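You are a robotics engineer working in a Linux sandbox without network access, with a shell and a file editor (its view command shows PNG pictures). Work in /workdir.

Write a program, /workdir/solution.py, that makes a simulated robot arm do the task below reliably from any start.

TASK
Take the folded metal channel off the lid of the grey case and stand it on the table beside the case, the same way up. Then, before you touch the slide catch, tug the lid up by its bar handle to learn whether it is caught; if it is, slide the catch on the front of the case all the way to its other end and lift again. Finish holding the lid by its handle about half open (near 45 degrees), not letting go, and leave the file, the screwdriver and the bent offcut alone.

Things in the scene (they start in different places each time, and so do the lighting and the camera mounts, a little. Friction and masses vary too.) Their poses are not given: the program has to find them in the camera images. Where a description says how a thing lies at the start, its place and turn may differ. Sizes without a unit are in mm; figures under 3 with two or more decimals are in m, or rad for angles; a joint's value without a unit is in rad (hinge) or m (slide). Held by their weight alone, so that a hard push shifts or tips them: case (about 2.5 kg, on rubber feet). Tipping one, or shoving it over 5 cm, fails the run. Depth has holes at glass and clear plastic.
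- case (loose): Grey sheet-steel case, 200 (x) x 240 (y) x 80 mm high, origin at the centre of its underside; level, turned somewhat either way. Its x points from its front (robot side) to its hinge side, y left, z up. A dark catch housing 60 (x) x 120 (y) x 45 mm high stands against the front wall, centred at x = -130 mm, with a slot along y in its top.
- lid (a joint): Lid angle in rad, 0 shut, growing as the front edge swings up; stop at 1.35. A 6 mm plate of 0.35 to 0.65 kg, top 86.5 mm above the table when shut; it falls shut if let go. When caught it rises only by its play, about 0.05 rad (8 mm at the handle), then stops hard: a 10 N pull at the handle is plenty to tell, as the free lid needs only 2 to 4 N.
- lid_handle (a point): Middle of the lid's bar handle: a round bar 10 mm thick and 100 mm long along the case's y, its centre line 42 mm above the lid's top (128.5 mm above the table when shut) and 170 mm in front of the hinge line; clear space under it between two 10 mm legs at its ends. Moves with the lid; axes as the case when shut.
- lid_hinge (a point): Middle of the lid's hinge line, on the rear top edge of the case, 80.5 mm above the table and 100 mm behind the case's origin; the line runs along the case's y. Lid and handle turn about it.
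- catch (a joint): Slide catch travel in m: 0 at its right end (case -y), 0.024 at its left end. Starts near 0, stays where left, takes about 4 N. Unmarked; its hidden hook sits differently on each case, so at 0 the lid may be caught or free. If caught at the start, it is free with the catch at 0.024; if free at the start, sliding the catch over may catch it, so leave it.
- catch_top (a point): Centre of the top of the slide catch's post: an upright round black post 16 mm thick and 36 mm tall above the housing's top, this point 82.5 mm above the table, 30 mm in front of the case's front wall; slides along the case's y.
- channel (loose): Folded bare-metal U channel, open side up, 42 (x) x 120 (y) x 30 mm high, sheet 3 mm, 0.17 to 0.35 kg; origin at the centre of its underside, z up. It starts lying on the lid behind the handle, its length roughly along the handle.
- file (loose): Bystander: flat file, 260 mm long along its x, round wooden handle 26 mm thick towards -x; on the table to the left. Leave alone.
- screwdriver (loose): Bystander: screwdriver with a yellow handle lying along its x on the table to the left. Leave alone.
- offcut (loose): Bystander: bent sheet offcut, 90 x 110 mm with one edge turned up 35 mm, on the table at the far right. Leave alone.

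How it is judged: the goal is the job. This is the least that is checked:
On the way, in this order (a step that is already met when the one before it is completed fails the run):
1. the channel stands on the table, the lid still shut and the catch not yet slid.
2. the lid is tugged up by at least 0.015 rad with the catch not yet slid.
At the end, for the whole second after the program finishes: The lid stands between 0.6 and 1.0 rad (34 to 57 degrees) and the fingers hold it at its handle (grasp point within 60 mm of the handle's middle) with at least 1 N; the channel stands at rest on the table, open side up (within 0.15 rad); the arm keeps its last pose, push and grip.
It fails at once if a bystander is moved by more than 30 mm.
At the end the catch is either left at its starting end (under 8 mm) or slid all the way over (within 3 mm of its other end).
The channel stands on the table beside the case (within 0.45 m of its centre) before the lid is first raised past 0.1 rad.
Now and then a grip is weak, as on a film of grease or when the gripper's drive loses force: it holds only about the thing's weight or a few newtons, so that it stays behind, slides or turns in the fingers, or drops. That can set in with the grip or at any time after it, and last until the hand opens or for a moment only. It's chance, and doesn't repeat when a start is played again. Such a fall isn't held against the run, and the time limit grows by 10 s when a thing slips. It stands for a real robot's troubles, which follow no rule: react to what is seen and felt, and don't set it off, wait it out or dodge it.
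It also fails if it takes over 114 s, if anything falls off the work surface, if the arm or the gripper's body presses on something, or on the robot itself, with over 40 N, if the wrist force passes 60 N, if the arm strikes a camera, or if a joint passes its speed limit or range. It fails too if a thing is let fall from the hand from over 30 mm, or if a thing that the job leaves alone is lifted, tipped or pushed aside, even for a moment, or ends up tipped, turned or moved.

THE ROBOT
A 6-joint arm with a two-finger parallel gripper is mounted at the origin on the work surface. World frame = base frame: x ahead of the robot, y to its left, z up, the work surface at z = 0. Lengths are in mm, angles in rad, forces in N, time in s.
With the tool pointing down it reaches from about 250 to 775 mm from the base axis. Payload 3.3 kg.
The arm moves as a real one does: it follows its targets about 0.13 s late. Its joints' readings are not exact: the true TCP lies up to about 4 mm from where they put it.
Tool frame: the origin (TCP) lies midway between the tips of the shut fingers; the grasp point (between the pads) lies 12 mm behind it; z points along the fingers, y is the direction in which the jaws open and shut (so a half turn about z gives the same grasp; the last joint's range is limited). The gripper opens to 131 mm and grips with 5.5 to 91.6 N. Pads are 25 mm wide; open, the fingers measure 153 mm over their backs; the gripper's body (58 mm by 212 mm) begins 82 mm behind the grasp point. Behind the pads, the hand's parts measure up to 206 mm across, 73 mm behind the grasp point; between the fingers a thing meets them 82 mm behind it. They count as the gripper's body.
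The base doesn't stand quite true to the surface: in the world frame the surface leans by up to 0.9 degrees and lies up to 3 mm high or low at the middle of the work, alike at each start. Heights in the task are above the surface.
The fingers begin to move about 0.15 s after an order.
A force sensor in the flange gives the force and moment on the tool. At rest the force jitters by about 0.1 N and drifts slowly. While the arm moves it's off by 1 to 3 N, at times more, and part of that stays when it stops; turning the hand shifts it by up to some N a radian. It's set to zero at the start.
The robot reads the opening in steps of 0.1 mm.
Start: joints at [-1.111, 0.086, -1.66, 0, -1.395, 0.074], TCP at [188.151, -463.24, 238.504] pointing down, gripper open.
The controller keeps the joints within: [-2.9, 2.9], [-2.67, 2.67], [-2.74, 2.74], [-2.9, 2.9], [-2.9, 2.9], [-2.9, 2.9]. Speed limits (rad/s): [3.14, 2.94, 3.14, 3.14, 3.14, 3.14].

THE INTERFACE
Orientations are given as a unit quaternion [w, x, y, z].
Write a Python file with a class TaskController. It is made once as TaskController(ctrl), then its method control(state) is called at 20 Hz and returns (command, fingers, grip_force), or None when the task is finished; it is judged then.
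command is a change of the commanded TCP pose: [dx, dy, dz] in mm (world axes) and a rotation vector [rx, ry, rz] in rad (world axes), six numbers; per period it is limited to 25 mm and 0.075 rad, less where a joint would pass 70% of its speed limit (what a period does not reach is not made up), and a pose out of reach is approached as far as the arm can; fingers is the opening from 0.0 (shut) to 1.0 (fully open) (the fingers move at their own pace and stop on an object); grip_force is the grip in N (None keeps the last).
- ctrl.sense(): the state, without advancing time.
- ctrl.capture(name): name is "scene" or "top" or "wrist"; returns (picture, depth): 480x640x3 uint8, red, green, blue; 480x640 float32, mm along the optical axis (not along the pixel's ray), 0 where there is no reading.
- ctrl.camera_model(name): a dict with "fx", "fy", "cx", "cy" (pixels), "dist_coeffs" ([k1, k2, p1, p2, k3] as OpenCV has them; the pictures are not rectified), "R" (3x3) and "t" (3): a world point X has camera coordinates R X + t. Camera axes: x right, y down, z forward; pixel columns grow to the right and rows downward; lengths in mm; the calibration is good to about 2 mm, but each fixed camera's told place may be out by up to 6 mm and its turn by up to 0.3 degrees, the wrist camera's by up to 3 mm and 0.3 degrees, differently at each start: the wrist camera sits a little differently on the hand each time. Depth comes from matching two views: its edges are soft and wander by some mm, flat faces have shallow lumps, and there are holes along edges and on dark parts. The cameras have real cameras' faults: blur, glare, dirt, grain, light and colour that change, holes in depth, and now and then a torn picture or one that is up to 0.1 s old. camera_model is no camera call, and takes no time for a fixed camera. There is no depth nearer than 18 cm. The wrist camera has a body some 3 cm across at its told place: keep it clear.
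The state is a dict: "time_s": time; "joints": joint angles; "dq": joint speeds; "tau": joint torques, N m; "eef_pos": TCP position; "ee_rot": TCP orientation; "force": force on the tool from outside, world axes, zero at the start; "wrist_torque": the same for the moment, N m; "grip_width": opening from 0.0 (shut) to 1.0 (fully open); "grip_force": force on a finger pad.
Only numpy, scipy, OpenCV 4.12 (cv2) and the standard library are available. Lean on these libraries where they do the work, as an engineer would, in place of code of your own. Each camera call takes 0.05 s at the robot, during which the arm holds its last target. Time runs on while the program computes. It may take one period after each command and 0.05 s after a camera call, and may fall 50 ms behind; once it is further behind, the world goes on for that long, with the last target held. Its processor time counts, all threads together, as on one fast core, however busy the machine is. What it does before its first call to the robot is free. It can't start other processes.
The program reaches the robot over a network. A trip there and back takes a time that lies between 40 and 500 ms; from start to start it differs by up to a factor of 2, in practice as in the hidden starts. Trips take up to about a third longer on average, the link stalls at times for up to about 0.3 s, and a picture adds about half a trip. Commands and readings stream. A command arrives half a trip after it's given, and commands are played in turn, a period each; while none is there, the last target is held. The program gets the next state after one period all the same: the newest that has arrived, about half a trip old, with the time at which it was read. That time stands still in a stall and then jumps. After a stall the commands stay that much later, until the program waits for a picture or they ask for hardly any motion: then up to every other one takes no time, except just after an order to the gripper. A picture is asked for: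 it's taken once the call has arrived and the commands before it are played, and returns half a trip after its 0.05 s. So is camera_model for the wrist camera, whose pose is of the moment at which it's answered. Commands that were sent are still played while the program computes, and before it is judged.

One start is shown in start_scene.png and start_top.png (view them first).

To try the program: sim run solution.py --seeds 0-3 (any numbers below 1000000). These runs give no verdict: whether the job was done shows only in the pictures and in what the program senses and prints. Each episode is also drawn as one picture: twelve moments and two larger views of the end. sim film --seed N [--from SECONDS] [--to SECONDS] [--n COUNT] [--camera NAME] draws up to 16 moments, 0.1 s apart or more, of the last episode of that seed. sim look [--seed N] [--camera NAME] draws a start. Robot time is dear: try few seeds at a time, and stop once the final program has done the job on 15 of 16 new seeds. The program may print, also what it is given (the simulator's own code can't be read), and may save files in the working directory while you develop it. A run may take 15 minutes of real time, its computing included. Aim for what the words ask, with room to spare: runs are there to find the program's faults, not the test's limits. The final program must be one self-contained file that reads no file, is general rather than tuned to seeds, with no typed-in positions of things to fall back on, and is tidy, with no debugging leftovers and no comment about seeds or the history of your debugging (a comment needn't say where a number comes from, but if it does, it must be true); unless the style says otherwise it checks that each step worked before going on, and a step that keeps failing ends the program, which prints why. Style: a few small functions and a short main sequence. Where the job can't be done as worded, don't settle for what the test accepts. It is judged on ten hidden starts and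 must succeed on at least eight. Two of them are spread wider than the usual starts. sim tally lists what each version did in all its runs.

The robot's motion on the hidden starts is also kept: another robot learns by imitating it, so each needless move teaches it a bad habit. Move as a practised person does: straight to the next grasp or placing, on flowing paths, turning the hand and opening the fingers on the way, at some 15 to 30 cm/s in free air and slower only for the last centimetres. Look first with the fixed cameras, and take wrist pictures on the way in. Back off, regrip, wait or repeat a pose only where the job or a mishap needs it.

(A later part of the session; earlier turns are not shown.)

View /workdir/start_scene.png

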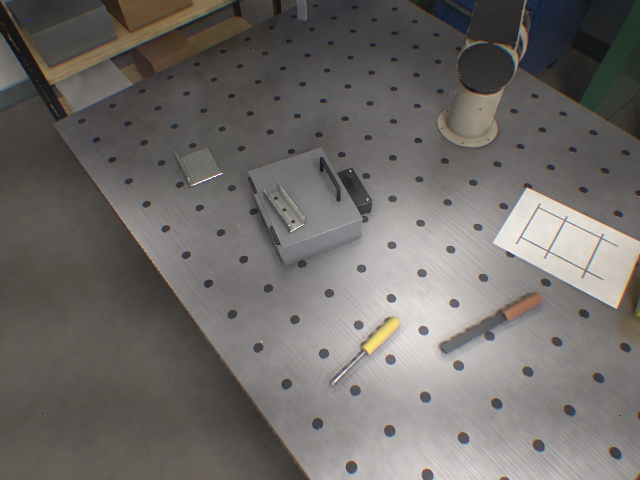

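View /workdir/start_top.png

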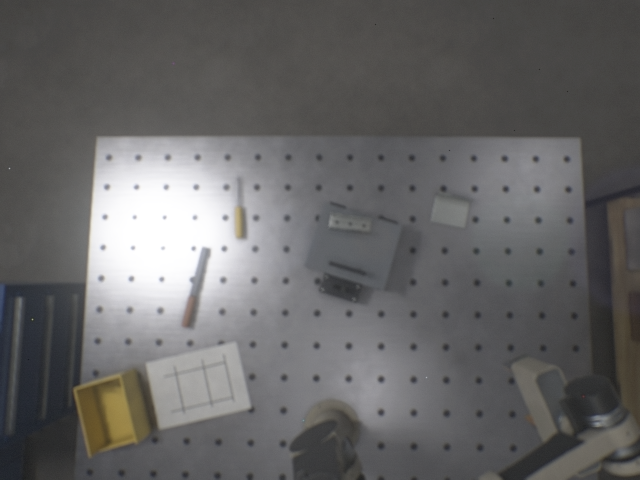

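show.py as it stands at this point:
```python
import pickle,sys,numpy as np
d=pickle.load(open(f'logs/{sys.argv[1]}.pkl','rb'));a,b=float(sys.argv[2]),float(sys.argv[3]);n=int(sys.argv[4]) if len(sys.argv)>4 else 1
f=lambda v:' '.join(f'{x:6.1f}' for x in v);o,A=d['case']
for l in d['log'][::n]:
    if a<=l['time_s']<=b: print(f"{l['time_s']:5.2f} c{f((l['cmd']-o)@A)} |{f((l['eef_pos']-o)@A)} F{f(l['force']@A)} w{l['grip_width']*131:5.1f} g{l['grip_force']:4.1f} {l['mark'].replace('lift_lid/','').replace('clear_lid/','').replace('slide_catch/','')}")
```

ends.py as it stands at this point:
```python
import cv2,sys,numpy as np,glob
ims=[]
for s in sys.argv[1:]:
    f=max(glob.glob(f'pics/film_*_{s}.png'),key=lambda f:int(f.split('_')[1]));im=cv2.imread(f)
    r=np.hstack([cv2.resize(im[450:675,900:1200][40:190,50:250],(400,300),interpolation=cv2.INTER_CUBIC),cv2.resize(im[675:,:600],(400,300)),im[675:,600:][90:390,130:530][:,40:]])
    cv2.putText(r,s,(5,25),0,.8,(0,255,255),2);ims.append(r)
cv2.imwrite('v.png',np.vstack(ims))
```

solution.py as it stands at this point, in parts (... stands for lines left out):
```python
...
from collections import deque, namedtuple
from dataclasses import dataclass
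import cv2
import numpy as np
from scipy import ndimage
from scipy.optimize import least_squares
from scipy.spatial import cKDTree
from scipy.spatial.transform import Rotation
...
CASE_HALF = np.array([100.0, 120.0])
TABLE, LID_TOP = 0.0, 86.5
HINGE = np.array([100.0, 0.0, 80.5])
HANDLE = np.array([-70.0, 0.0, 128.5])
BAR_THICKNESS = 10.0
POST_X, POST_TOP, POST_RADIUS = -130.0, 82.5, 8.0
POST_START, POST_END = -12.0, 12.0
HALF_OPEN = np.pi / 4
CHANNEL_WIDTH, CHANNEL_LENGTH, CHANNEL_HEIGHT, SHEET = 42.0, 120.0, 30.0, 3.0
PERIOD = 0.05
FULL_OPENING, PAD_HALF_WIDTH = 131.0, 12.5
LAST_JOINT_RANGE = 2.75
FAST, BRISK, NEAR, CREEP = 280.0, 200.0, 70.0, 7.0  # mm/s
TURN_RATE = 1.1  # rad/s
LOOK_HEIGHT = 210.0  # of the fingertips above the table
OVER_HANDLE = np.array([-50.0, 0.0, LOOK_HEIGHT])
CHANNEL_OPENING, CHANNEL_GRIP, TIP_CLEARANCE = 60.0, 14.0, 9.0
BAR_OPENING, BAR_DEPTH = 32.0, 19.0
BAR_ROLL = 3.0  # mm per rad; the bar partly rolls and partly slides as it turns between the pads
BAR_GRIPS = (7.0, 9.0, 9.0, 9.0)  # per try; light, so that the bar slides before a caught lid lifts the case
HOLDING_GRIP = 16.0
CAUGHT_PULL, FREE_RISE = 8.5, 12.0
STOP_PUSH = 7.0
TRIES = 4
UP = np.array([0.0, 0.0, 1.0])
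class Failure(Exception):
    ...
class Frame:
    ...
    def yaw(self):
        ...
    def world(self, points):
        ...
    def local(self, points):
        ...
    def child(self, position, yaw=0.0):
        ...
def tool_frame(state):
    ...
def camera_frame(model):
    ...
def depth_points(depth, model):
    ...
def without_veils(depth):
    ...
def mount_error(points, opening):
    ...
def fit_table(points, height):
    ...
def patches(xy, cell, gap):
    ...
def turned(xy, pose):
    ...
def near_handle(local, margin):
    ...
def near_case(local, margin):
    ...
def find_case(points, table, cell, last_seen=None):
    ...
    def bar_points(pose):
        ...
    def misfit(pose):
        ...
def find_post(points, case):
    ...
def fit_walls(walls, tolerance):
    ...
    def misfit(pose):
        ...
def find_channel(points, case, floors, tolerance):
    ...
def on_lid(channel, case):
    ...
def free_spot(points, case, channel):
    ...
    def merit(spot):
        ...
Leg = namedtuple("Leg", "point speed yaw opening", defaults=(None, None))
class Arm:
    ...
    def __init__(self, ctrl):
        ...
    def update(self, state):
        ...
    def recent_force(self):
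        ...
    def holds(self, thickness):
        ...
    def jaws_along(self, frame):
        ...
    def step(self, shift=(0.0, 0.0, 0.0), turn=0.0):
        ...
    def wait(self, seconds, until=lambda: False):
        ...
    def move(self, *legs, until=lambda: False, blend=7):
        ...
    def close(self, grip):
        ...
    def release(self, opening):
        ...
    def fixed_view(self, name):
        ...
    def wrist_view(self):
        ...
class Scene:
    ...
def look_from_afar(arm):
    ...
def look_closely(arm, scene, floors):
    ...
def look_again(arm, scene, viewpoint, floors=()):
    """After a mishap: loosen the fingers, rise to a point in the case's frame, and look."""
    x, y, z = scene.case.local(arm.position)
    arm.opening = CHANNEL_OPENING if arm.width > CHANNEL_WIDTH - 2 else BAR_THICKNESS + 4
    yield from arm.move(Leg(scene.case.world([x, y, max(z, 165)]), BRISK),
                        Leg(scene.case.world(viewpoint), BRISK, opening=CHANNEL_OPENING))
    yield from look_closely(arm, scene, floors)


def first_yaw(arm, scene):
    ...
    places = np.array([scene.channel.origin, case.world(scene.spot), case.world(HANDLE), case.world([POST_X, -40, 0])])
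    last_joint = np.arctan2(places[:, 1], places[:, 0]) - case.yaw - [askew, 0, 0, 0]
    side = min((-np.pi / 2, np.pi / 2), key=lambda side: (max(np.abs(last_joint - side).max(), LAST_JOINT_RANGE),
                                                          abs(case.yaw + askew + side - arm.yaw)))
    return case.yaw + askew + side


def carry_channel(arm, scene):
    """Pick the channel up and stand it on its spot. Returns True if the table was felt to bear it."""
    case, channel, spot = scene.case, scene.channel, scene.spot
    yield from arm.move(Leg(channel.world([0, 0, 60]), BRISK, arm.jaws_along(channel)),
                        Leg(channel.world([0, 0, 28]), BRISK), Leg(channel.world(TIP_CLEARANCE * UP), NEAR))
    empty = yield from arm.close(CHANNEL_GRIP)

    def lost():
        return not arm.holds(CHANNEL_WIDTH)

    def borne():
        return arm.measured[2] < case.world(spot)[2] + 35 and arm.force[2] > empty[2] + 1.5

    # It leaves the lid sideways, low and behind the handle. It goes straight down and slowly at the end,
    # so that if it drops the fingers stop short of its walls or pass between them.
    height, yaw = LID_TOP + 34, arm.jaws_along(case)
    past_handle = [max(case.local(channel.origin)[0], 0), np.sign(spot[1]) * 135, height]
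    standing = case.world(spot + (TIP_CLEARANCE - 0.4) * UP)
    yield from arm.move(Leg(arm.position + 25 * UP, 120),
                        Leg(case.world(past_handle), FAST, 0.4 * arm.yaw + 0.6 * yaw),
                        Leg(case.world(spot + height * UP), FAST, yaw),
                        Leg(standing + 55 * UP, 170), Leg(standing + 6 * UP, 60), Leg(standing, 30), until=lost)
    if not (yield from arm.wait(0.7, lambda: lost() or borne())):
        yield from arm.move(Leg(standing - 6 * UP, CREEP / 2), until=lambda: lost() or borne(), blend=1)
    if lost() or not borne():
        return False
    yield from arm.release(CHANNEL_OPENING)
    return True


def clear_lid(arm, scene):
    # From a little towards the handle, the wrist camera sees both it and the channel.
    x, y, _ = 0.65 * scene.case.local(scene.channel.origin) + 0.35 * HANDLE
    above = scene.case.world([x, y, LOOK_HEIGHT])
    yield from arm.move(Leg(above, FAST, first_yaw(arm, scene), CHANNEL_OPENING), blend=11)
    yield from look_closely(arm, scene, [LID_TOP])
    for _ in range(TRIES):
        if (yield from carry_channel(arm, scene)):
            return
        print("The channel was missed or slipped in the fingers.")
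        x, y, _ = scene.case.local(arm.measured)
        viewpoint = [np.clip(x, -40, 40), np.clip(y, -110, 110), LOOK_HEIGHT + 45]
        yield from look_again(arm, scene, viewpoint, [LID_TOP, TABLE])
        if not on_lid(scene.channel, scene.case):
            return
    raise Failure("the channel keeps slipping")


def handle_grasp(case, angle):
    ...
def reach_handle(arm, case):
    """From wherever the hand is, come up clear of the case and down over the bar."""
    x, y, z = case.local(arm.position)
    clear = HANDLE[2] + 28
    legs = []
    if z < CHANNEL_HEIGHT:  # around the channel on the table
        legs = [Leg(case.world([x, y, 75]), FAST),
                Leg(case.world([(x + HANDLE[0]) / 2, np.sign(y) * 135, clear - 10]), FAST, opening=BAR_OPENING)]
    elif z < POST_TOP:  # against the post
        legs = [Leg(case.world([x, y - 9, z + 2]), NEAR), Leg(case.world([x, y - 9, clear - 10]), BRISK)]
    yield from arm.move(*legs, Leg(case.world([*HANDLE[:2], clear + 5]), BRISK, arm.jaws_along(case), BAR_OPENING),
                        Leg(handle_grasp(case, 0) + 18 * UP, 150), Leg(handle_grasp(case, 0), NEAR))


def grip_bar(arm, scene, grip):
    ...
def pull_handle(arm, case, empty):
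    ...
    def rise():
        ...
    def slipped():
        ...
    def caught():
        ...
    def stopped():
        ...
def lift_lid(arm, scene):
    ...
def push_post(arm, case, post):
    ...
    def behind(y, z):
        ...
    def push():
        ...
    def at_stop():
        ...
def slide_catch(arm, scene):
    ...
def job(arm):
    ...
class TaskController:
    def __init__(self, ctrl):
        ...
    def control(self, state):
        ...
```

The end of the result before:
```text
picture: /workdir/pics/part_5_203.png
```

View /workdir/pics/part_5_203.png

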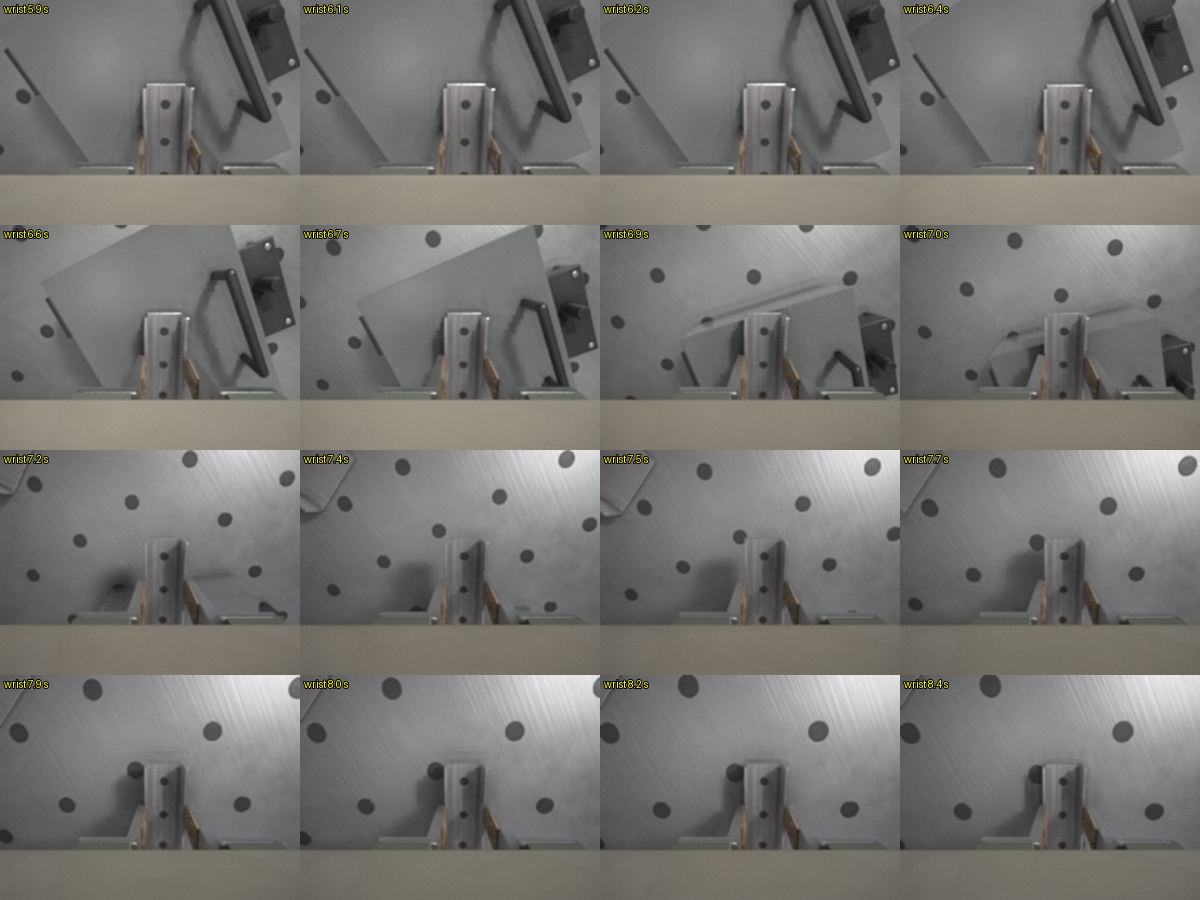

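```bash
cd /workdir; f=$(ls pics/film_*_203.png); python3 -c "
import cv2;a=cv2.imread('$f')[675:,:600];b=cv2.imread('pics/part_5_203.png')
z=lambda x,y:cv2.resize(b[y+70:y+180,x+115:x+215],(300,330),interpolation=cv2.INTER_CUBIC)
cv2.imwrite('w.png',cv2.vconcat([cv2.resize(a[150:370,180:480],(1200,880),interpolation=cv2.INTER_CUBIC),cv2.hconcat([z(300,0),z(0,225),z(0,450),z(600,675)])]))"
```

View /workdir/w.png

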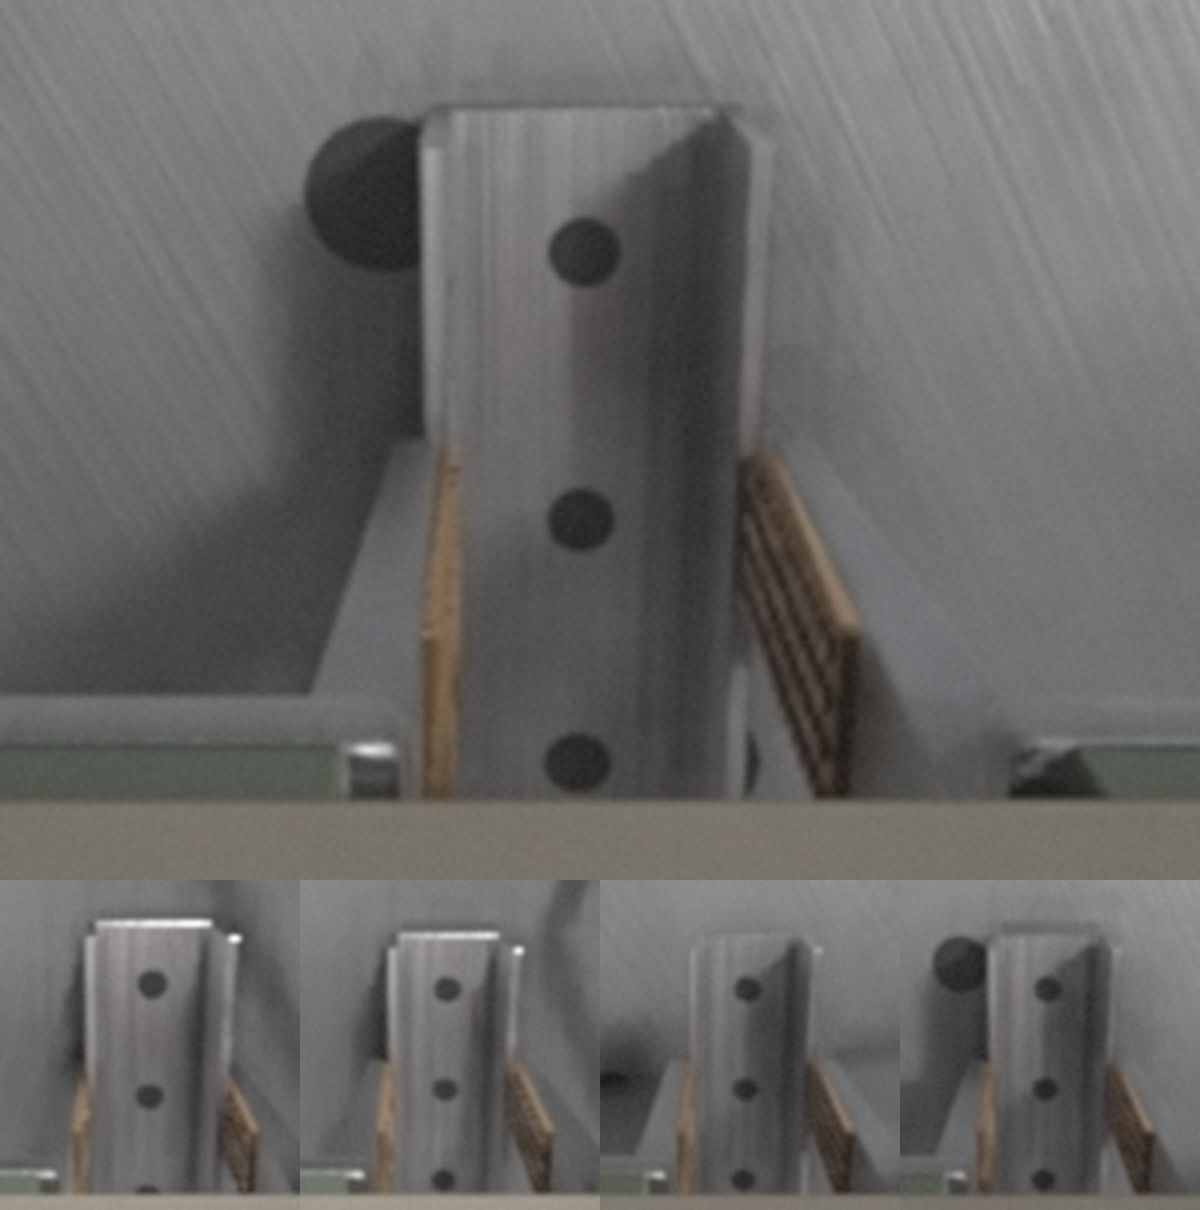

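```bash
cd /workdir; python3 - <<'E'
s=open('solution.py').read()
def rep(a,b):
    global s
    assert s.count(a)==1,a
    s=s.replace(a,b)
a=s.index('def carry_channel');b=s.index('def clear_lid')
s=s[:a]+'''def grip_channel(arm, channel):
    """Come down over the channel and shut on its walls. Returns the empty hand's force."""
    yield from arm.move(Leg(channel.world([0, 0, 60]), BRISK, arm.jaws_along(channel)),
                        Leg(channel.world([0, 0, 28]), BRISK), Leg(channel.world(TIP_CLEARANCE * UP), NEAR))
    return (yield from arm.close(CHANNEL_GRIP))


def carry_channel(arm, scene, empty):
    """Stand the gripped channel on its spot and let go. Returns False if it is lost or the table is not felt."""
    case, spot = scene.case, scene.spot
    standing = case.world(spot + (TIP_CLEARANCE - 0.4) * UP)

    def lost():
        return abs(arm.width - CHANNEL_WIDTH) > 8

    def hangs_by_rim():
        """Once it has slid to the fingertips they close a little. That matters only near the table."""
        return arm.width < CHANNEL_WIDTH - 0.7 and arm.position[2] < standing[2] + 50

    def borne():
        return arm.measured[2] < standing[2] + 25 and arm.force[2] > empty[2] + 1.5

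    # It leaves the lid sideways, low and behind the handle. It goes straight down and slowly at the end,
    # so that if it drops the fingers stop short of its walls or pass between them.
    height, yaw = LID_TOP + 34, arm.jaws_along(case)
    past_handle = [max(case.local(arm.position)[0], 0), np.sign(spot[1]) * 135, height]
    yield from arm.move(Leg(arm.position + 25 * UP, 120),
                        Leg(case.world(past_handle), FAST, 0.4 * arm.yaw + 0.6 * yaw),
                        Leg(case.world(spot + height * UP), FAST, yaw),
                        Leg(standing + 55 * UP, 170), Leg(standing + 6 * UP, 60), Leg(standing, 30),
                        until=lambda: lost() or hangs_by_rim())
    if hangs_by_rim():
        standing = standing + (CHANNEL_HEIGHT - TIP_CLEARANCE + 2) * UP
        yield from arm.move(Leg(standing, 45), until=lost)
    if not (yield from arm.wait(0.7, lambda: lost() or borne())):
        yield from arm.move(Leg(standing - 7 * UP, CREEP / 2), until=lambda: lost() or borne(), blend=1)
    if lost() or not borne():
        return False
    yield from arm.release(CHANNEL_OPENING)
    return True


'''+s[b:]
rep('''        if (yield from carry_channel(arm, scene)):
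''','''        empty = yield from grip_channel(arm, scene.channel)
        if (yield from carry_channel(arm, scene, empty)):
''')
rep('if arm.width > CHANNEL_WIDTH - 2 else','if arm.width > CHANNEL_WIDTH - 8 else')
rep('if z < CHANNEL_HEIGHT:  # around','if z < 50:  # around')
open('solution.py','w').write(s)
E
cat solution.py hook.py | sed 's/Leg(channel.world(\[0, 0, 28\]), BRISK), Leg(channel.world(TIP_CLEARANCE \* UP), NEAR)/Leg(channel.world([0, 0, 45]), BRISK), Leg(channel.world((28.3 if channel.origin[1]>-50 else 26.5) * UP), NEAR)/' > dev.py; sim run dev.py --seeds 3-4;  for k in 21 22; do python3 show.py $k 4.8 10 3 | grep -v "reach_h\|look_cl"; echo; done
```

```text
seed 3: ran (34.51 s, 0.79 s of it while the program computed)
  peaks (forces smoothed over 0.04 s; joint_speed as a share of its limit): {'wrist_N': 14.72, 'joint_speed': 0.23}
  printed:
    t 3.2 case [ 547.76 -155.9     1.35] -0.012 ch [39.76 10.93 86.5 ] 0.18 post -8.1 spot [ 20. 215.   0.]
    The channel was missed or slipped in the fingers.
    t 6.5 case [ 546.75 -154.94    1.87] -0.004 ch [58.93 12.66 86.5 ] 0.17 post -7.8 spot [ 20. 215.   0.]
    The channel was missed or slipped in the fingers.
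    t 10.3 case [ 547.12 -155.57    1.59] -0.012 ch [72.8  16.14 86.5 ] 0.19 post -8.8 spot [ 20. 215.   0.]
    The channel was missed or slipped in the fingers.
    t 14.1 case [ 546.72 -155.86    1.56] -0.02 ch [86.24 20.23 86.5 ] 0.21 post -9.3 spot [ 20. 215.   0.]
    The channel was missed or slipped in the fingers.
    t 19.4 case [ 546.87 -154.63    1.28] -0.004 ch [199.13 217.88  -0.  ] -0.86 post -8.1 spot [ 20. 215.   0.]
    The handle was pulled: caught
    The catch was felt to reach its end stop.
    The handle was pulled: open
    log 22
seed 4: ran (18.46 s, 0.16 s of it while the program computed)
  peaks (forces smoothed over 0.04 s; joint_speed as a share of its limit): {'wrist_N': 14.26, 'joint_speed': 0.22}
  printed:
    t 4.0 case [635.88  43.08  -3.78] -0.198 ch [41.66 38.46 86.5 ] 0.46 post -8.7 spot [   0. -215.    0.]
    The handle was pulled: open
    log 21
seed 3 drawn, picture: /workdir/pics/film_47_3.png
seed 4 drawn, picture: /workdir/pics/film_47_4.png
2 run
 4.93 c  41.7   38.5  116.5 |  33.8   39.1  150.4 F  -0.3    0.7    0.2 w 60.0 g 0.0 grip_channel/move
 5.08 c  41.7   38.5  114.8 |  41.1   40.8  131.2 F   0.3    2.5   -0.3 w 60.0 g 0.0 grip_channel/move
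 5.22 c  41.7   38.5  114.8 |  42.4   39.8  122.0 F   0.5    0.7   -0.5 w 60.0 g 0.0 grip_channel/close/wait
 5.36 c  41.7   38.5  114.8 |  41.9   38.8  117.5 F  -0.7    1.0   -0.1 w 60.0 g 0.0 grip_channel/close/wait
 5.53 c  41.7   38.5  114.8 |  42.1   38.5  116.3 F   0.1    0.6    0.1 w 52.1 g 0.0 grip_channel/close/wait
 5.68 c  41.6   38.5  116.0 |  42.1   38.4  116.2 F  -2.0    0.6   10.3 w 40.4 g20.2 carry_channel/move
 5.83 c  41.5   38.0  126.8 |  42.2   38.5  116.3 F  -1.7    0.4   10.3 w 40.4 g20.2 carry_channel/move
 5.97 c  41.4   23.2  136.5 |  42.2   38.4  116.2 F  -1.9    0.6   10.2 w 40.4 g20.2 carry_channel/move
 6.13 c  41.5  -14.9  133.9 |  40.9   37.8  117.1 F   0.1    1.5   -3.5 w 40.3 g13.8 carry_channel/move
 6.28 c  41.5  -56.6  129.2 |  40.3   30.5  127.6 F  -2.0    1.8   -3.7 w 40.3 g13.8 carry_channel/move
 6.42 c  41.5  -98.4  124.6 |  42.8    2.3  137.1 F  -0.7    1.8   -2.9 w 40.3 g13.9 carry_channel/move
 6.58 c  36.5 -138.9  121.2 |  41.6  -41.4  132.7 F  -1.3    1.8   -2.6 w 40.3 g13.8 carry_channel/move
 6.73 c  19.9 -176.8  120.5 |  41.5  -83.2  128.0 F  -1.7    3.7   -2.2 w 40.3 g13.8 carry_channel/move
 6.88 c   4.0 -207.3  115.9 |  39.3 -122.2  123.9 F   0.3    2.3   -2.8 w 40.3 g13.9 carry_channel/move
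 7.03 c  -0.2 -215.0   95.6 |  26.6 -163.5  121.4 F   0.2    1.7   -2.2 w 40.3 g13.8 carry_channel/move
 7.18 c  -0.4 -215.0   71.7 |   9.9 -197.4  119.9 F  -1.0    0.5   -0.9 w 40.3 g13.9 carry_channel/move
 7.33 c  -0.5 -215.0   57.1 |   2.4 -213.8  107.5 F  -0.5    1.6    0.2 w 40.3 g13.8 carry_channel/move
 7.48 c  -0.5 -215.0   55.8 |   1.2 -215.2   84.4 F  -1.4    1.7   -0.9 w 40.3 g13.8 carry_channel/move
 7.63 c  -0.4 -215.0   50.3 |  -0.9 -215.2   62.7 F  -1.5    2.8   -3.0 w 40.3 g13.7 carry_channel/move
 7.78 c  -0.3 -215.0   43.6 |  -0.7 -215.2   56.8 F  -0.8    2.2   -1.6 w 40.3 g13.7 carry_channel/move
 7.93 c  -0.3 -215.0   36.9 |   0.6 -215.2   54.2 F  -1.2    3.1   -1.3 w 40.3 g13.8 carry_channel/move
 8.07 c  -0.2 -215.0   32.3 |   0.0 -215.2   47.4 F  -1.0    1.7   -2.2 w 40.3 g13.8 carry_channel/move
 8.23 c  -0.2 -215.0   31.6 |  -0.2 -215.2   39.8 F  -0.5    2.3   -1.5 w 40.3 g13.8 carry_channel/move
 8.37 c  -0.2 -215.0   31.6 |  -0.3 -215.2   34.6 F  -1.2    2.5   -2.1 w 40.3 g13.7 carry_channel/wait
 8.51 c  -0.2 -215.0   31.6 |  -0.4 -215.2   32.2 F  -1.2    2.5   -2.2 w 40.3 g13.7 carry_channel/wait
 8.68 c  -0.2 -215.0   31.6 |  -0.1 -215.2   32.1 F  -1.2    2.0   -1.7 w 40.3 g13.8 carry_channel/wait
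 8.82 c  -0.2 -215.0   31.6 |  -0.1 -215.2   32.1 F  -0.8    2.0   -1.8 w 40.3 g13.8 carry_channel/wait
 8.97 c  -0.2 -215.0   31.4 |  -0.1 -215.2   32.1 F  -1.0    1.9   -1.8 w 40.3 g13.8 carry_channel/move
 9.12 c  -0.2 -215.0   30.9 |  -0.1 -215.2   32.1 F  -0.7    2.0   -1.7 w 40.3 g13.8 carry_channel/move
 9.28 c  -0.2 -215.0   30.4 |  -0.0 -215.2   32.1 F  -0.8    2.2   -2.1 w 40.3 g13.8 carry_channel/move
 9.43 c  -0.2 -215.0   29.8 |   0.0 -215.2   31.8 F  -0.9    2.4   -1.5 w 40.3 g13.8 carry_channel/move
 9.57 c  -0.2 -215.0   29.3 |  -0.2 -215.1   31.0 F  -0.8    1.9   -1.2 w 40.3 g13.8 carry_channel/move
 9.73 c  -0.2 -215.0   28.8 |  -0.1 -215.2   30.5 F  -1.3    2.0    0.7 w 40.3 g14.7 carry_channel/move
 9.88 c  -0.2 -215.0   28.8 |   0.1 -215.2   30.4 F  -2.0    1.9    4.5 w 40.3 g16.2 carry_channel/release/wait

 4.91 c  40.7    9.2  113.1 |  41.1    9.0  114.3 F  -1.2   -0.1    5.2 w  7.0 g 2.7 grip_channel/close/wait
 5.05 c  40.7    9.2  115.1 |  41.1    8.9  114.2 F  -1.3   -0.5    4.4 w  0.5 g 2.3 look_again/move
 5.21 c  40.7    9.2  133.5 |  41.1    8.9  114.3 F  -1.5   -0.6    4.3 w  0.5 g 2.3 look_again/move
 5.36 c  40.7    9.2  163.1 |  41.1    9.0  114.3 F   1.9   -0.0    2.7 w  2.1 g 0.7 look_again/move
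 5.51 c  40.7    9.1  193.1 |  37.1    9.7  120.2 F  -0.6   -0.5   -3.8 w 13.4 g 0.0 look_again/move
 5.66 c  40.8    8.9  223.1 |  39.4    9.2  149.4 F   0.1   -0.5    0.3 w 14.0 g 0.0 look_again/move
 5.81 c  40.8    8.8  248.1 |  40.2    9.0  180.1 F  -0.1   -0.3   -0.6 w 15.7 g 0.0 look_again/move
 5.96 c  40.9    8.8  255.0 |  40.4    8.9  209.9 F   0.6   -0.3   -0.3 w 45.0 g 0.0 look_again/move
 6.23 c  40.9    8.8  254.7 |  41.5    8.6  250.3 F  -0.7   -0.6    0.7 w 60.0 g 0.0 grip_channel/move
 6.78 c  42.8    9.2  243.3 |  40.8    8.7  255.3 F   0.3   -0.4   -0.2 w 60.0 g 0.0 grip_channel/move
 6.92 c  47.4   10.1  215.7 |  40.9    8.7  255.3 F   0.1   -0.3   -0.4 w 60.0 g 0.0 grip_channel/move
 7.08 c  52.2   11.1  186.1 |  43.5    8.4  252.7 F   0.7   -0.6    1.7 w 60.0 g 0.0 grip_channel/move
 7.23 c  56.8   12.0  156.6 |  47.2    9.3  228.2 F   0.9   -1.1   -0.3 w 60.0 g 0.0 grip_channel/move
 7.32 c  58.6   12.3  132.6 |  49.1   10.0  210.9 F  -0.4   -0.7   -0.1 w 60.0 g 0.0 grip_channel/move
 7.53 c  58.7   12.4  120.0 |  55.4   11.4  169.0 F   2.1   -0.9   -1.3 w 60.0 g 0.0 grip_channel/move
 7.68 c  58.7   12.4  114.2 |  58.4   11.8  146.9 F  -0.6   -0.9   -0.1 w 60.0 g 0.0 grip_channel/move
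 7.83 c  58.7   12.4  113.7 |  58.3   12.1  127.5 F   0.4   -1.3   -0.7 w 60.0 g 0.0 grip_channel/close/wait
 7.98 c  58.7   12.4  113.7 |  58.5   12.2  117.8 F  -0.4   -0.4   -0.4 w 60.0 g 0.0 grip_channel/close/wait
 8.13 c  58.7   12.4  113.7 |  58.8   12.1  114.9 F  -0.1   -0.8   -0.2 w 60.0 g 0.0 grip_channel/close/wait
 8.28 c  58.7   12.4  113.7 |  59.0   12.1  114.7 F  -0.2   -0.4   -0.3 w 38.4 g 0.0 grip_channel/close/wait
 8.43 c  58.7   12.4  113.7 |  59.0   12.1  114.7 F   0.1   -0.6    0.4 w  5.8 g 0.2 grip_channel/close/wait
 8.57 c  58.7   12.4  113.7 |  58.9   12.1  114.5 F  -1.0   -0.9    3.5 w  0.5 g 2.0 grip_channel/close/wait
 8.71 c  58.7   12.4  114.0 |  58.9   12.1  114.5 F  -1.0   -0.8    3.3 w  0.5 g 2.0 look_again/move
 8.88 c  58.7   12.4  125.6 |  58.9   12.1  114.5 F  -1.2   -1.0    3.5 w  0.5 g 2.0 look_again/move
 9.03 c  58.3   12.4  153.6 |  58.8   12.1  114.4 F  -0.9   -0.5    5.4 w  0.5 g 3.0 look_again/move
 9.17 c  54.8   12.3  183.3 |  57.6   12.5  114.9 F   1.0   -0.2   -1.4 w 11.5 g 0.0 look_again/move
 9.32 c  48.7   12.2  212.6 |  56.3   12.7  137.1 F  -0.6   -2.1   -0.9 w 13.9 g 0.0 look_again/move
 9.48 c  42.8   12.1  240.7 |  55.9   12.6  170.1 F   0.5   -1.5    0.6 w 14.0 g 0.0 look_again/move
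 9.62 c  39.8   12.1  254.6 |  51.4   13.4  196.1 F  -0.2   -0.7   -0.1 w 30.2 g 0.0 look_again/move
```

```bash
cd /workdir; awk 'length>120' solution.py; cat > grid.sh <<'E'
python3 ends.py "$@"; python3 -c "
import cv2;v=cv2.imread('v.png');cv2.imwrite('v.png',cv2.resize(cv2.hconcat([v[:1200],v[1200:]]),None,fx=.85,fy=.85,interpolation=cv2.INTER_AREA))"
E
sim run solution.py --seeds 300-307 | grep -v "drawn\|printed"; sh grid.sh $(seq 300 307)
```

View /workdir/v.png

```text
seed 300: ran (17.69 s, 0.09 s of it while the program computed)
  peaks (forces smoothed over 0.04 s; joint_speed as a share of its limit): {'wrist_N': 14.01, 'joint_speed': 0.22}
    The handle was pulled: open
seed 301: ran (17.0 s, 0.08 s of it while the program computed)
  peaks (forces smoothed over 0.04 s; joint_speed as a share of its limit): {'wrist_N': 30.56, 'joint_speed': 0.33}
    The handle was pulled: open
seed 302: ran (24.34 s, 0.1 s of it while the program computed)
  peaks (forces smoothed over 0.04 s; joint_speed as a share of its limit): {'wrist_N': 14.42, 'joint_speed': 0.23}
    The handle was pulled: caught
    The catch was felt to reach its end stop.
    The handle was pulled: open
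seed 303: ran (24.62 s, 0.09 s of it while the program computed)
  peaks (forces smoothed over 0.04 s; joint_speed as a share of its limit): {'wrist_N': 13.14, 'joint_speed': 0.47}
    The handle was pulled: caught
    The catch was felt to reach its end stop.
    The handle was pulled: open
seed 304: ran (30.37 s, 0.17 s of it while the program computed)
  peaks (forces smoothed over 0.04 s; joint_speed as a share of its limit): {'wrist_N': 20.03, 'joint_speed': 0.21}
    The channel was missed or slipped in the fingers.
    The handle was pulled: caught
    The catch was felt to reach its end stop.
    The handle was pulled: open
seed 305: ran (24.94 s, 0.1 s of it while the program computed)
  peaks (forces smoothed over 0.04 s; joint_speed as a share of its limit): {'wrist_N': 15.59, 'joint_speed': 0.26}
    The handle was pulled: caught
    The catch was felt to reach its end stop.
    The handle was pulled: open
seed 306: ran (24.12 s, 0.11 s of it while the program computed)
  peaks (forces smoothed over 0.04 s; joint_speed as a share of its limit): {'wrist_N': 16.47, 'joint_speed': 0.27}
    The handle was pulled: caught
    The catch was felt to reach its end stop.
    The handle was pulled: open
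seed 307: ran (17.2 s, 0.1 s of it while the program computed)
  peaks (forces smoothed over 0.04 s; joint_speed as a share of its limit): {'wrist_N': 16.37, 'joint_speed': 0.27}
    The handle was pulled: open
8 run
```

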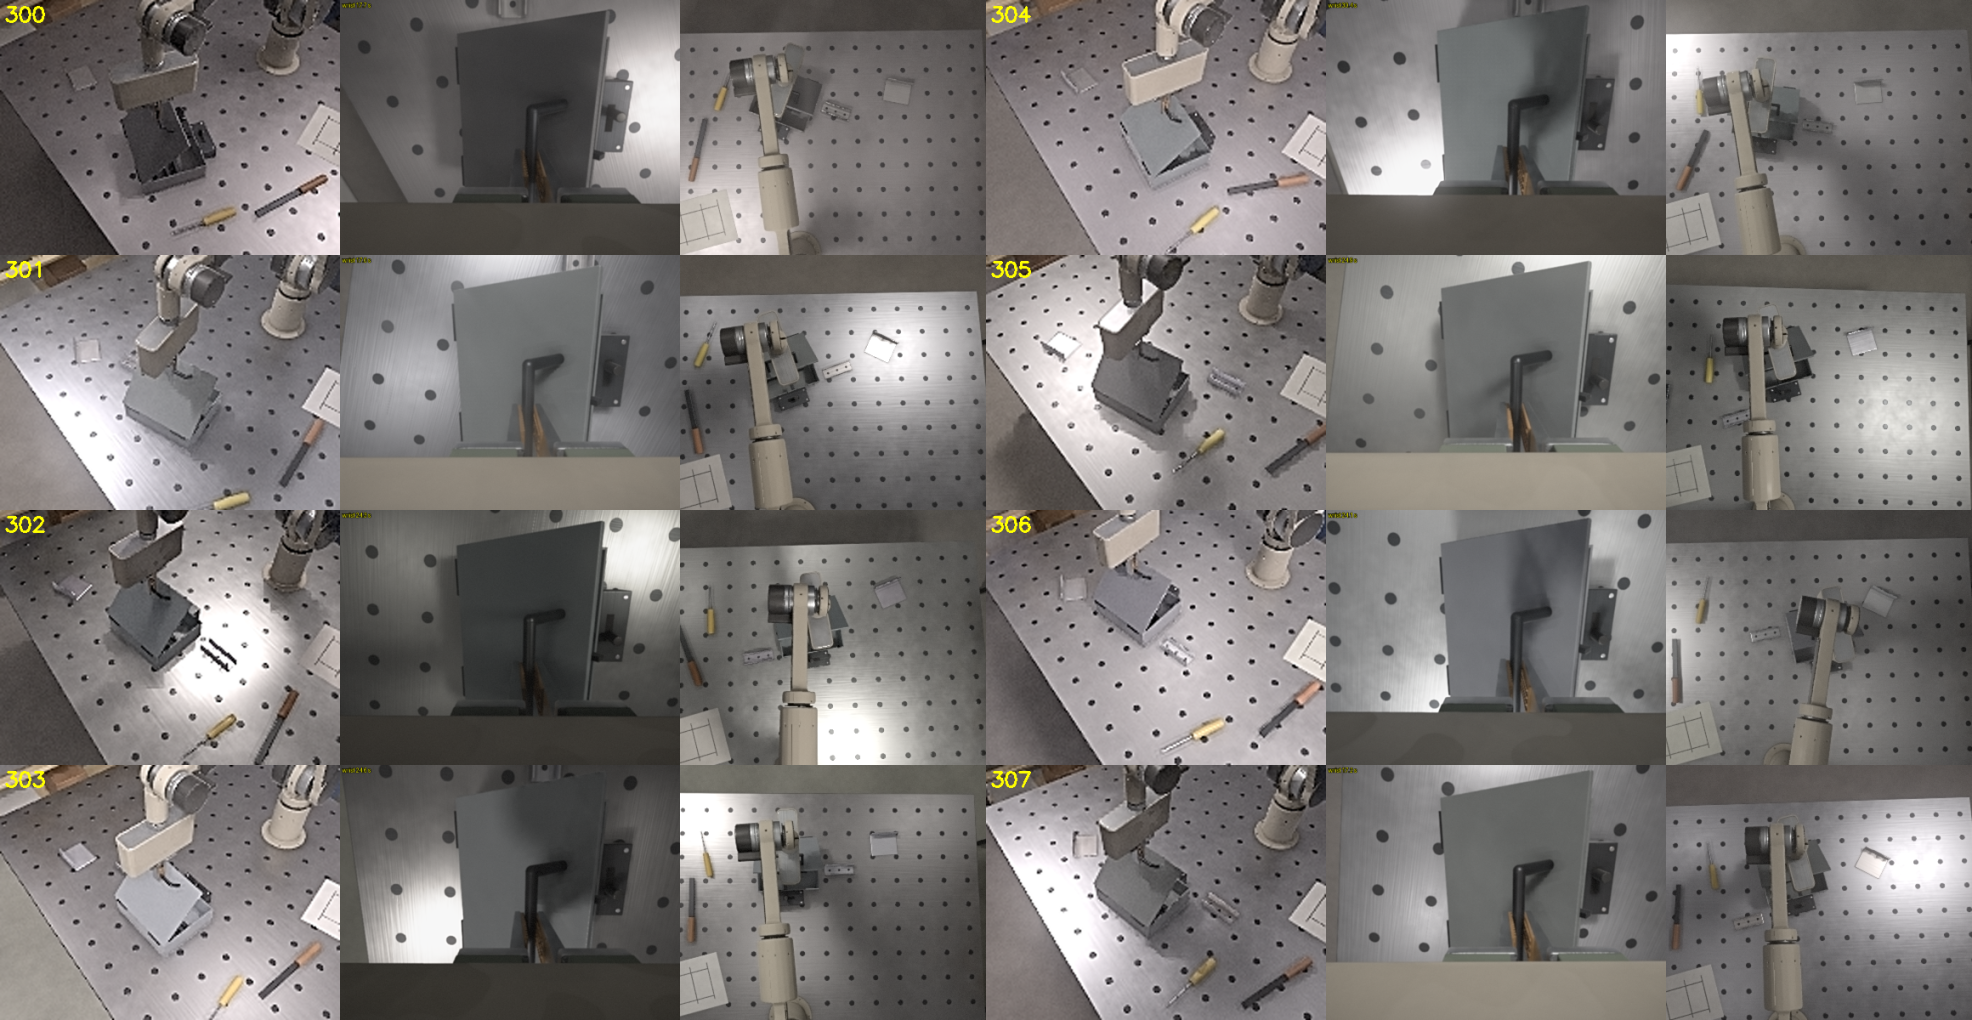

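```bash
cd /workdir; sim run solution.py --seeds 308-315 | grep -v "drawn\|printed"; sh grid.sh $(seq 308 315); sim film --seed 304 --from 5.5 --to 8.5 --n 12 --camera wrist; sim tally
```

View /workdir/v.png

View /workdir/pics/part_6_304.png

```text
seed 308: ran (16.92 s, 0.1 s of it while the program computed)
  peaks (forces smoothed over 0.04 s; joint_speed as a share of its limit): {'wrist_N': 28.04, 'joint_speed': 0.35}
    The handle was pulled: open
seed 309: ran (17.31 s, 0.08 s of it while the program computed)
  peaks (forces smoothed over 0.04 s; joint_speed as a share of its limit): {'wrist_N': 11.67, 'joint_speed': 0.46}
    The handle was pulled: open
seed 310: ran (18.15 s, 0.08 s of it while the program computed)
  peaks (forces smoothed over 0.04 s; joint_speed as a share of its limit): {'wrist_N': 11.71, 'joint_speed': 0.22}
    The handle was pulled: open
seed 311: ran (17.87 s, 0.14 s of it while the program computed)
  peaks (forces smoothed over 0.04 s; joint_speed as a share of its limit): {'wrist_N': 10.19, 'joint_speed': 0.26}
    The handle was pulled: open
seed 312: ran (18.2 s, 0.09 s of it while the program computed)
  peaks (forces smoothed over 0.04 s; joint_speed as a share of its limit): {'wrist_N': 19.19, 'joint_speed': 0.22}
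    The handle was pulled: open
seed 313: ran (17.12 s, 0.09 s of it while the program computed)
  peaks (forces smoothed over 0.04 s; joint_speed as a share of its limit): {'wrist_N': 10.02, 'joint_speed': 0.4}
    The handle was pulled: open
seed 314: ran (24.55 s, 0.08 s of it while the program computed)
  peaks (forces smoothed over 0.04 s; joint_speed as a share of its limit): {'wrist_N': 15.62, 'joint_speed': 0.26}
    The handle was pulled: caught
    The catch was felt to reach its end stop.
    The handle was pulled: open
seed 315: ran (7.45 s, 0.35 s of it while the program computed)
  peaks (forces smoothed over 0.04 s; joint_speed as a share of its limit): {'wrist_N': 1.32, 'joint_speed': 0.35}
    Stopped: the channel is not to be seen standing open side up
8 run
picture: /workdir/pics/part_6_304.png
versions 1-3: 8 runs
version 4, dev.py: 4 runs, on seeds 0-3; peak wrist force 18 N, highest fall 0 mm, largest shift of a thing to be left alone 0 mm
version 5, dev.py: 6 runs, on seeds 4-9; peak wrist force 31 N, highest fall 0 mm, largest shift of a thing to be left alone 0 mm
version 6, dev.py: 3 runs, on seeds 0-2; peak wrist force 27 N, highest fall 52 mm, largest shift of a thing to be left alone 0 mm
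version 7, dev.py: 1 runs, on seeds 20; peak wrist force 18 N, highest fall 0 mm, largest shift of a thing to be left alone 0 mm
version 8, solution.py: 8 runs, on seeds 100-107; peak wrist force 27 N, highest fall 0 mm, largest shift of a thing to be left alone 0 mm
version 9, dev.py: 1 runs, on seeds 100; peak wrist force 20 N, highest fall 0 mm, largest shift of a thing to be left alone 0 mm
version 10, dev.py: 2 runs, on seeds 3,100; peak wrist force 67 N, highest fall 69 mm, largest shift of a thing to be left alone 0 mm
version 11, dev.py: 2 runs, on seeds 3,100; peak wrist force 60 N, highest fall 59 mm, largest shift of a thing to be left alone 0 mm
version 12, dev.py: 2 runs, on seeds 3-4; peak wrist force 15 N, highest fall 59 mm, largest shift of a thing to be left alone 0 mm
version 13, solution.py: 8 runs, on seeds 200-207; peak wrist force 62 N, highest fall 0 mm, largest shift of a thing to be left alone 0 mm
version 14, dev.py: 2 runs, on seeds 3-4; peak wrist force 15 N, highest fall 30 mm, largest shift of a thing to be left alone 0 mm
version 15, solution.py as it stands: 16 runs, on seeds 300-315; peak wrist force 31 N, highest fall 0 mm, largest shift of a thing to be left alone 0 mm
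```

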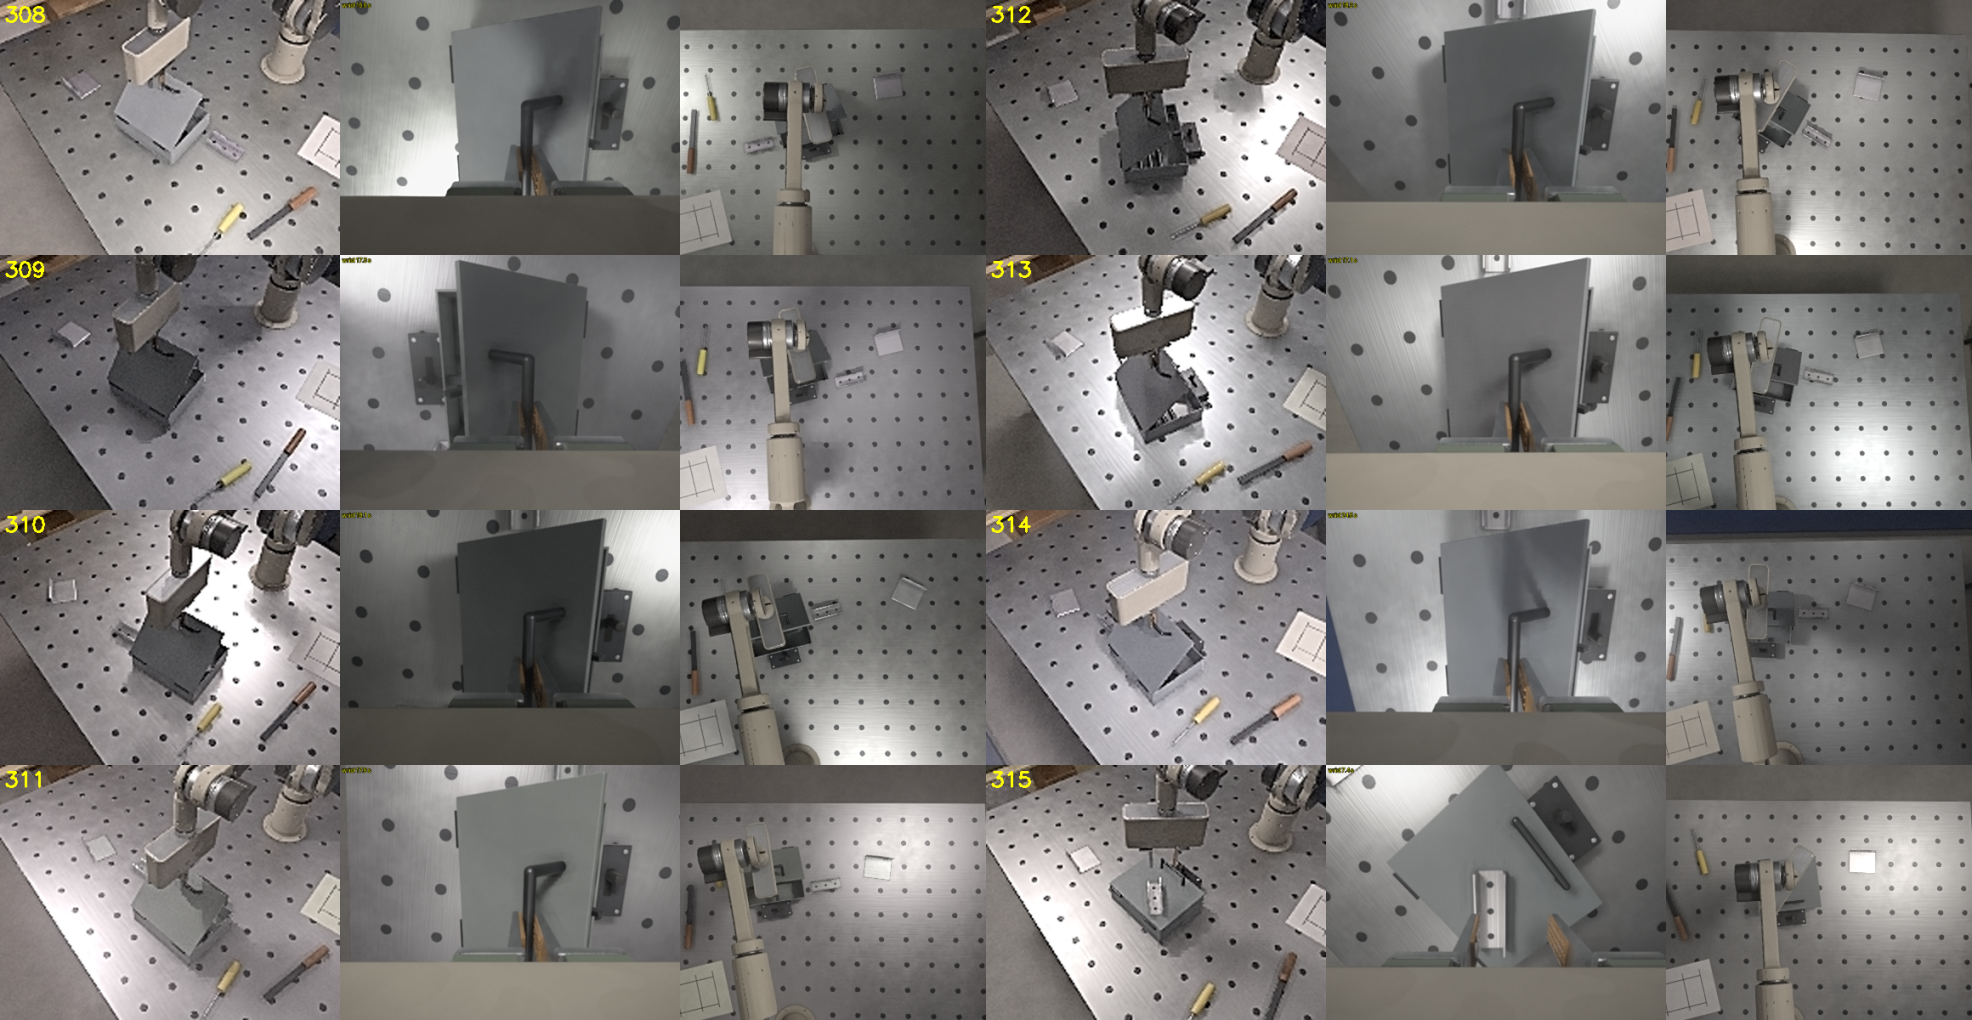

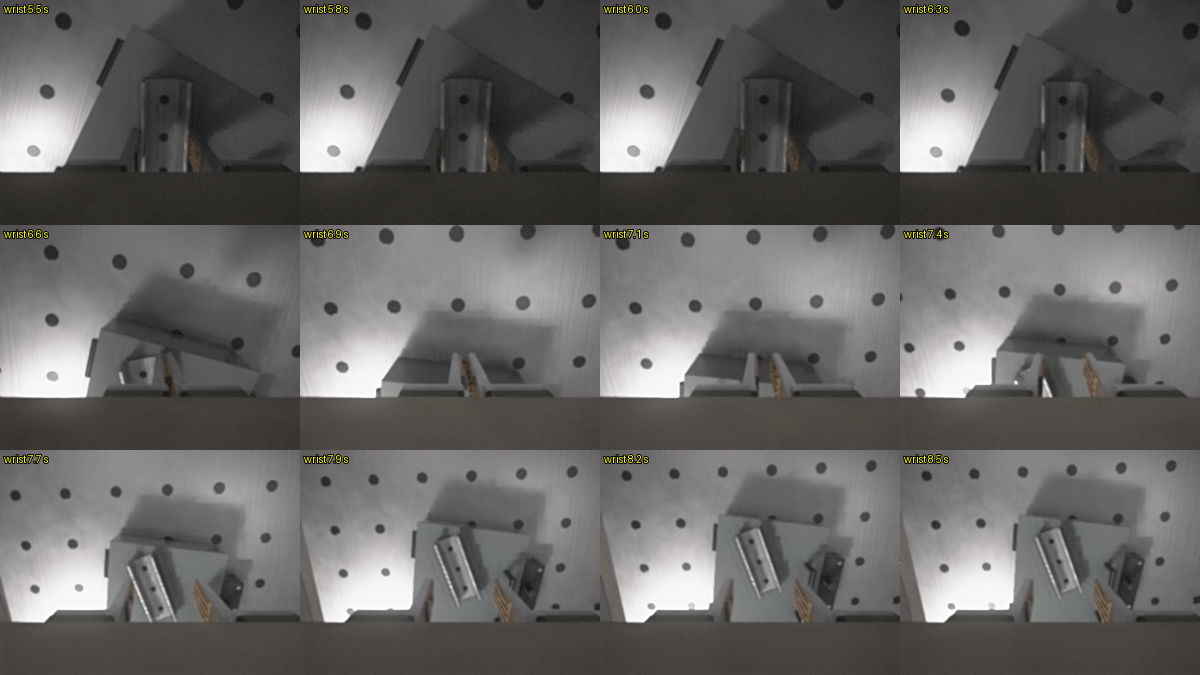

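```bash
cd /workdir; python3 -c "
import cv2,glob;cv2.imwrite('w.png',cv2.imread(glob.glob('pics/film_*_315.png')[0])[675:,:600])"; grep -n "#\|open(\|print(" solution.py; wc -l solution.py; sim tally | tail -1
```

View /workdir/w.png

```text
15:# The case, in its own frame.
30:FAST, BRISK, NEAR, CREEP = 280.0, 200.0, 70.0, 7.0  # mm/s
31:TURN_RATE = 1.1  # rad/s
33:LOOK_HEIGHT = 210.0  # of the fingertips above the table
37:BAR_ROLL = 3.0  # mm per rad; the bar partly rolls and partly slides as it turns between the pads
38:BAR_GRIPS = (7.0, 9.0, 9.0, 9.0)  # per try; light, so that the bar slides before a caught lid lifts the case
78:# ---------------------------------------------------------------- seeing
174:    # True edges drop away, unlike those of the hand's or the handle's shadow. Hinge knuckles stand out at the rear.
252:# ---------------------------------------------------------------- the arm
348:# ---------------------------------------------------------------- the job
429:    # It leaves the lid sideways, low and behind the handle. It goes straight down and slowly at the end,
430:    # so that if it drops the fingers stop short of its walls or pass between them.
450:    # From a little towards the handle, the wrist camera sees both it and the channel.
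459:        print("The channel was missed or slipped in the fingers.")
479:    if z < 50:  # around the channel on the table
482:    elif z < POST_TOP:  # against the post
492:        # If only one pad touches, the bar lies off centre on the side to which it pushes the hand.
544:        print("The handle was pulled:", outcome)
569:    # Sloping down, the fingers' friction presses the case onto its feet.
578:            print("The catch was felt to reach its end stop.")
580:        print("The catch's end stop was not felt.")
606:            print("Stopped:", reason)
607 solution.py
version 15, solution.py as it stands: 16 runs, on seeds 300-315; peak wrist force 31 N, highest fall 0 mm, largest shift of a thing to be left alone 0 mm
```

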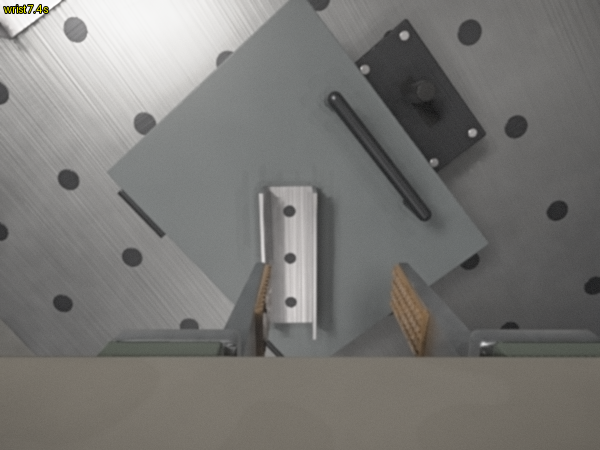

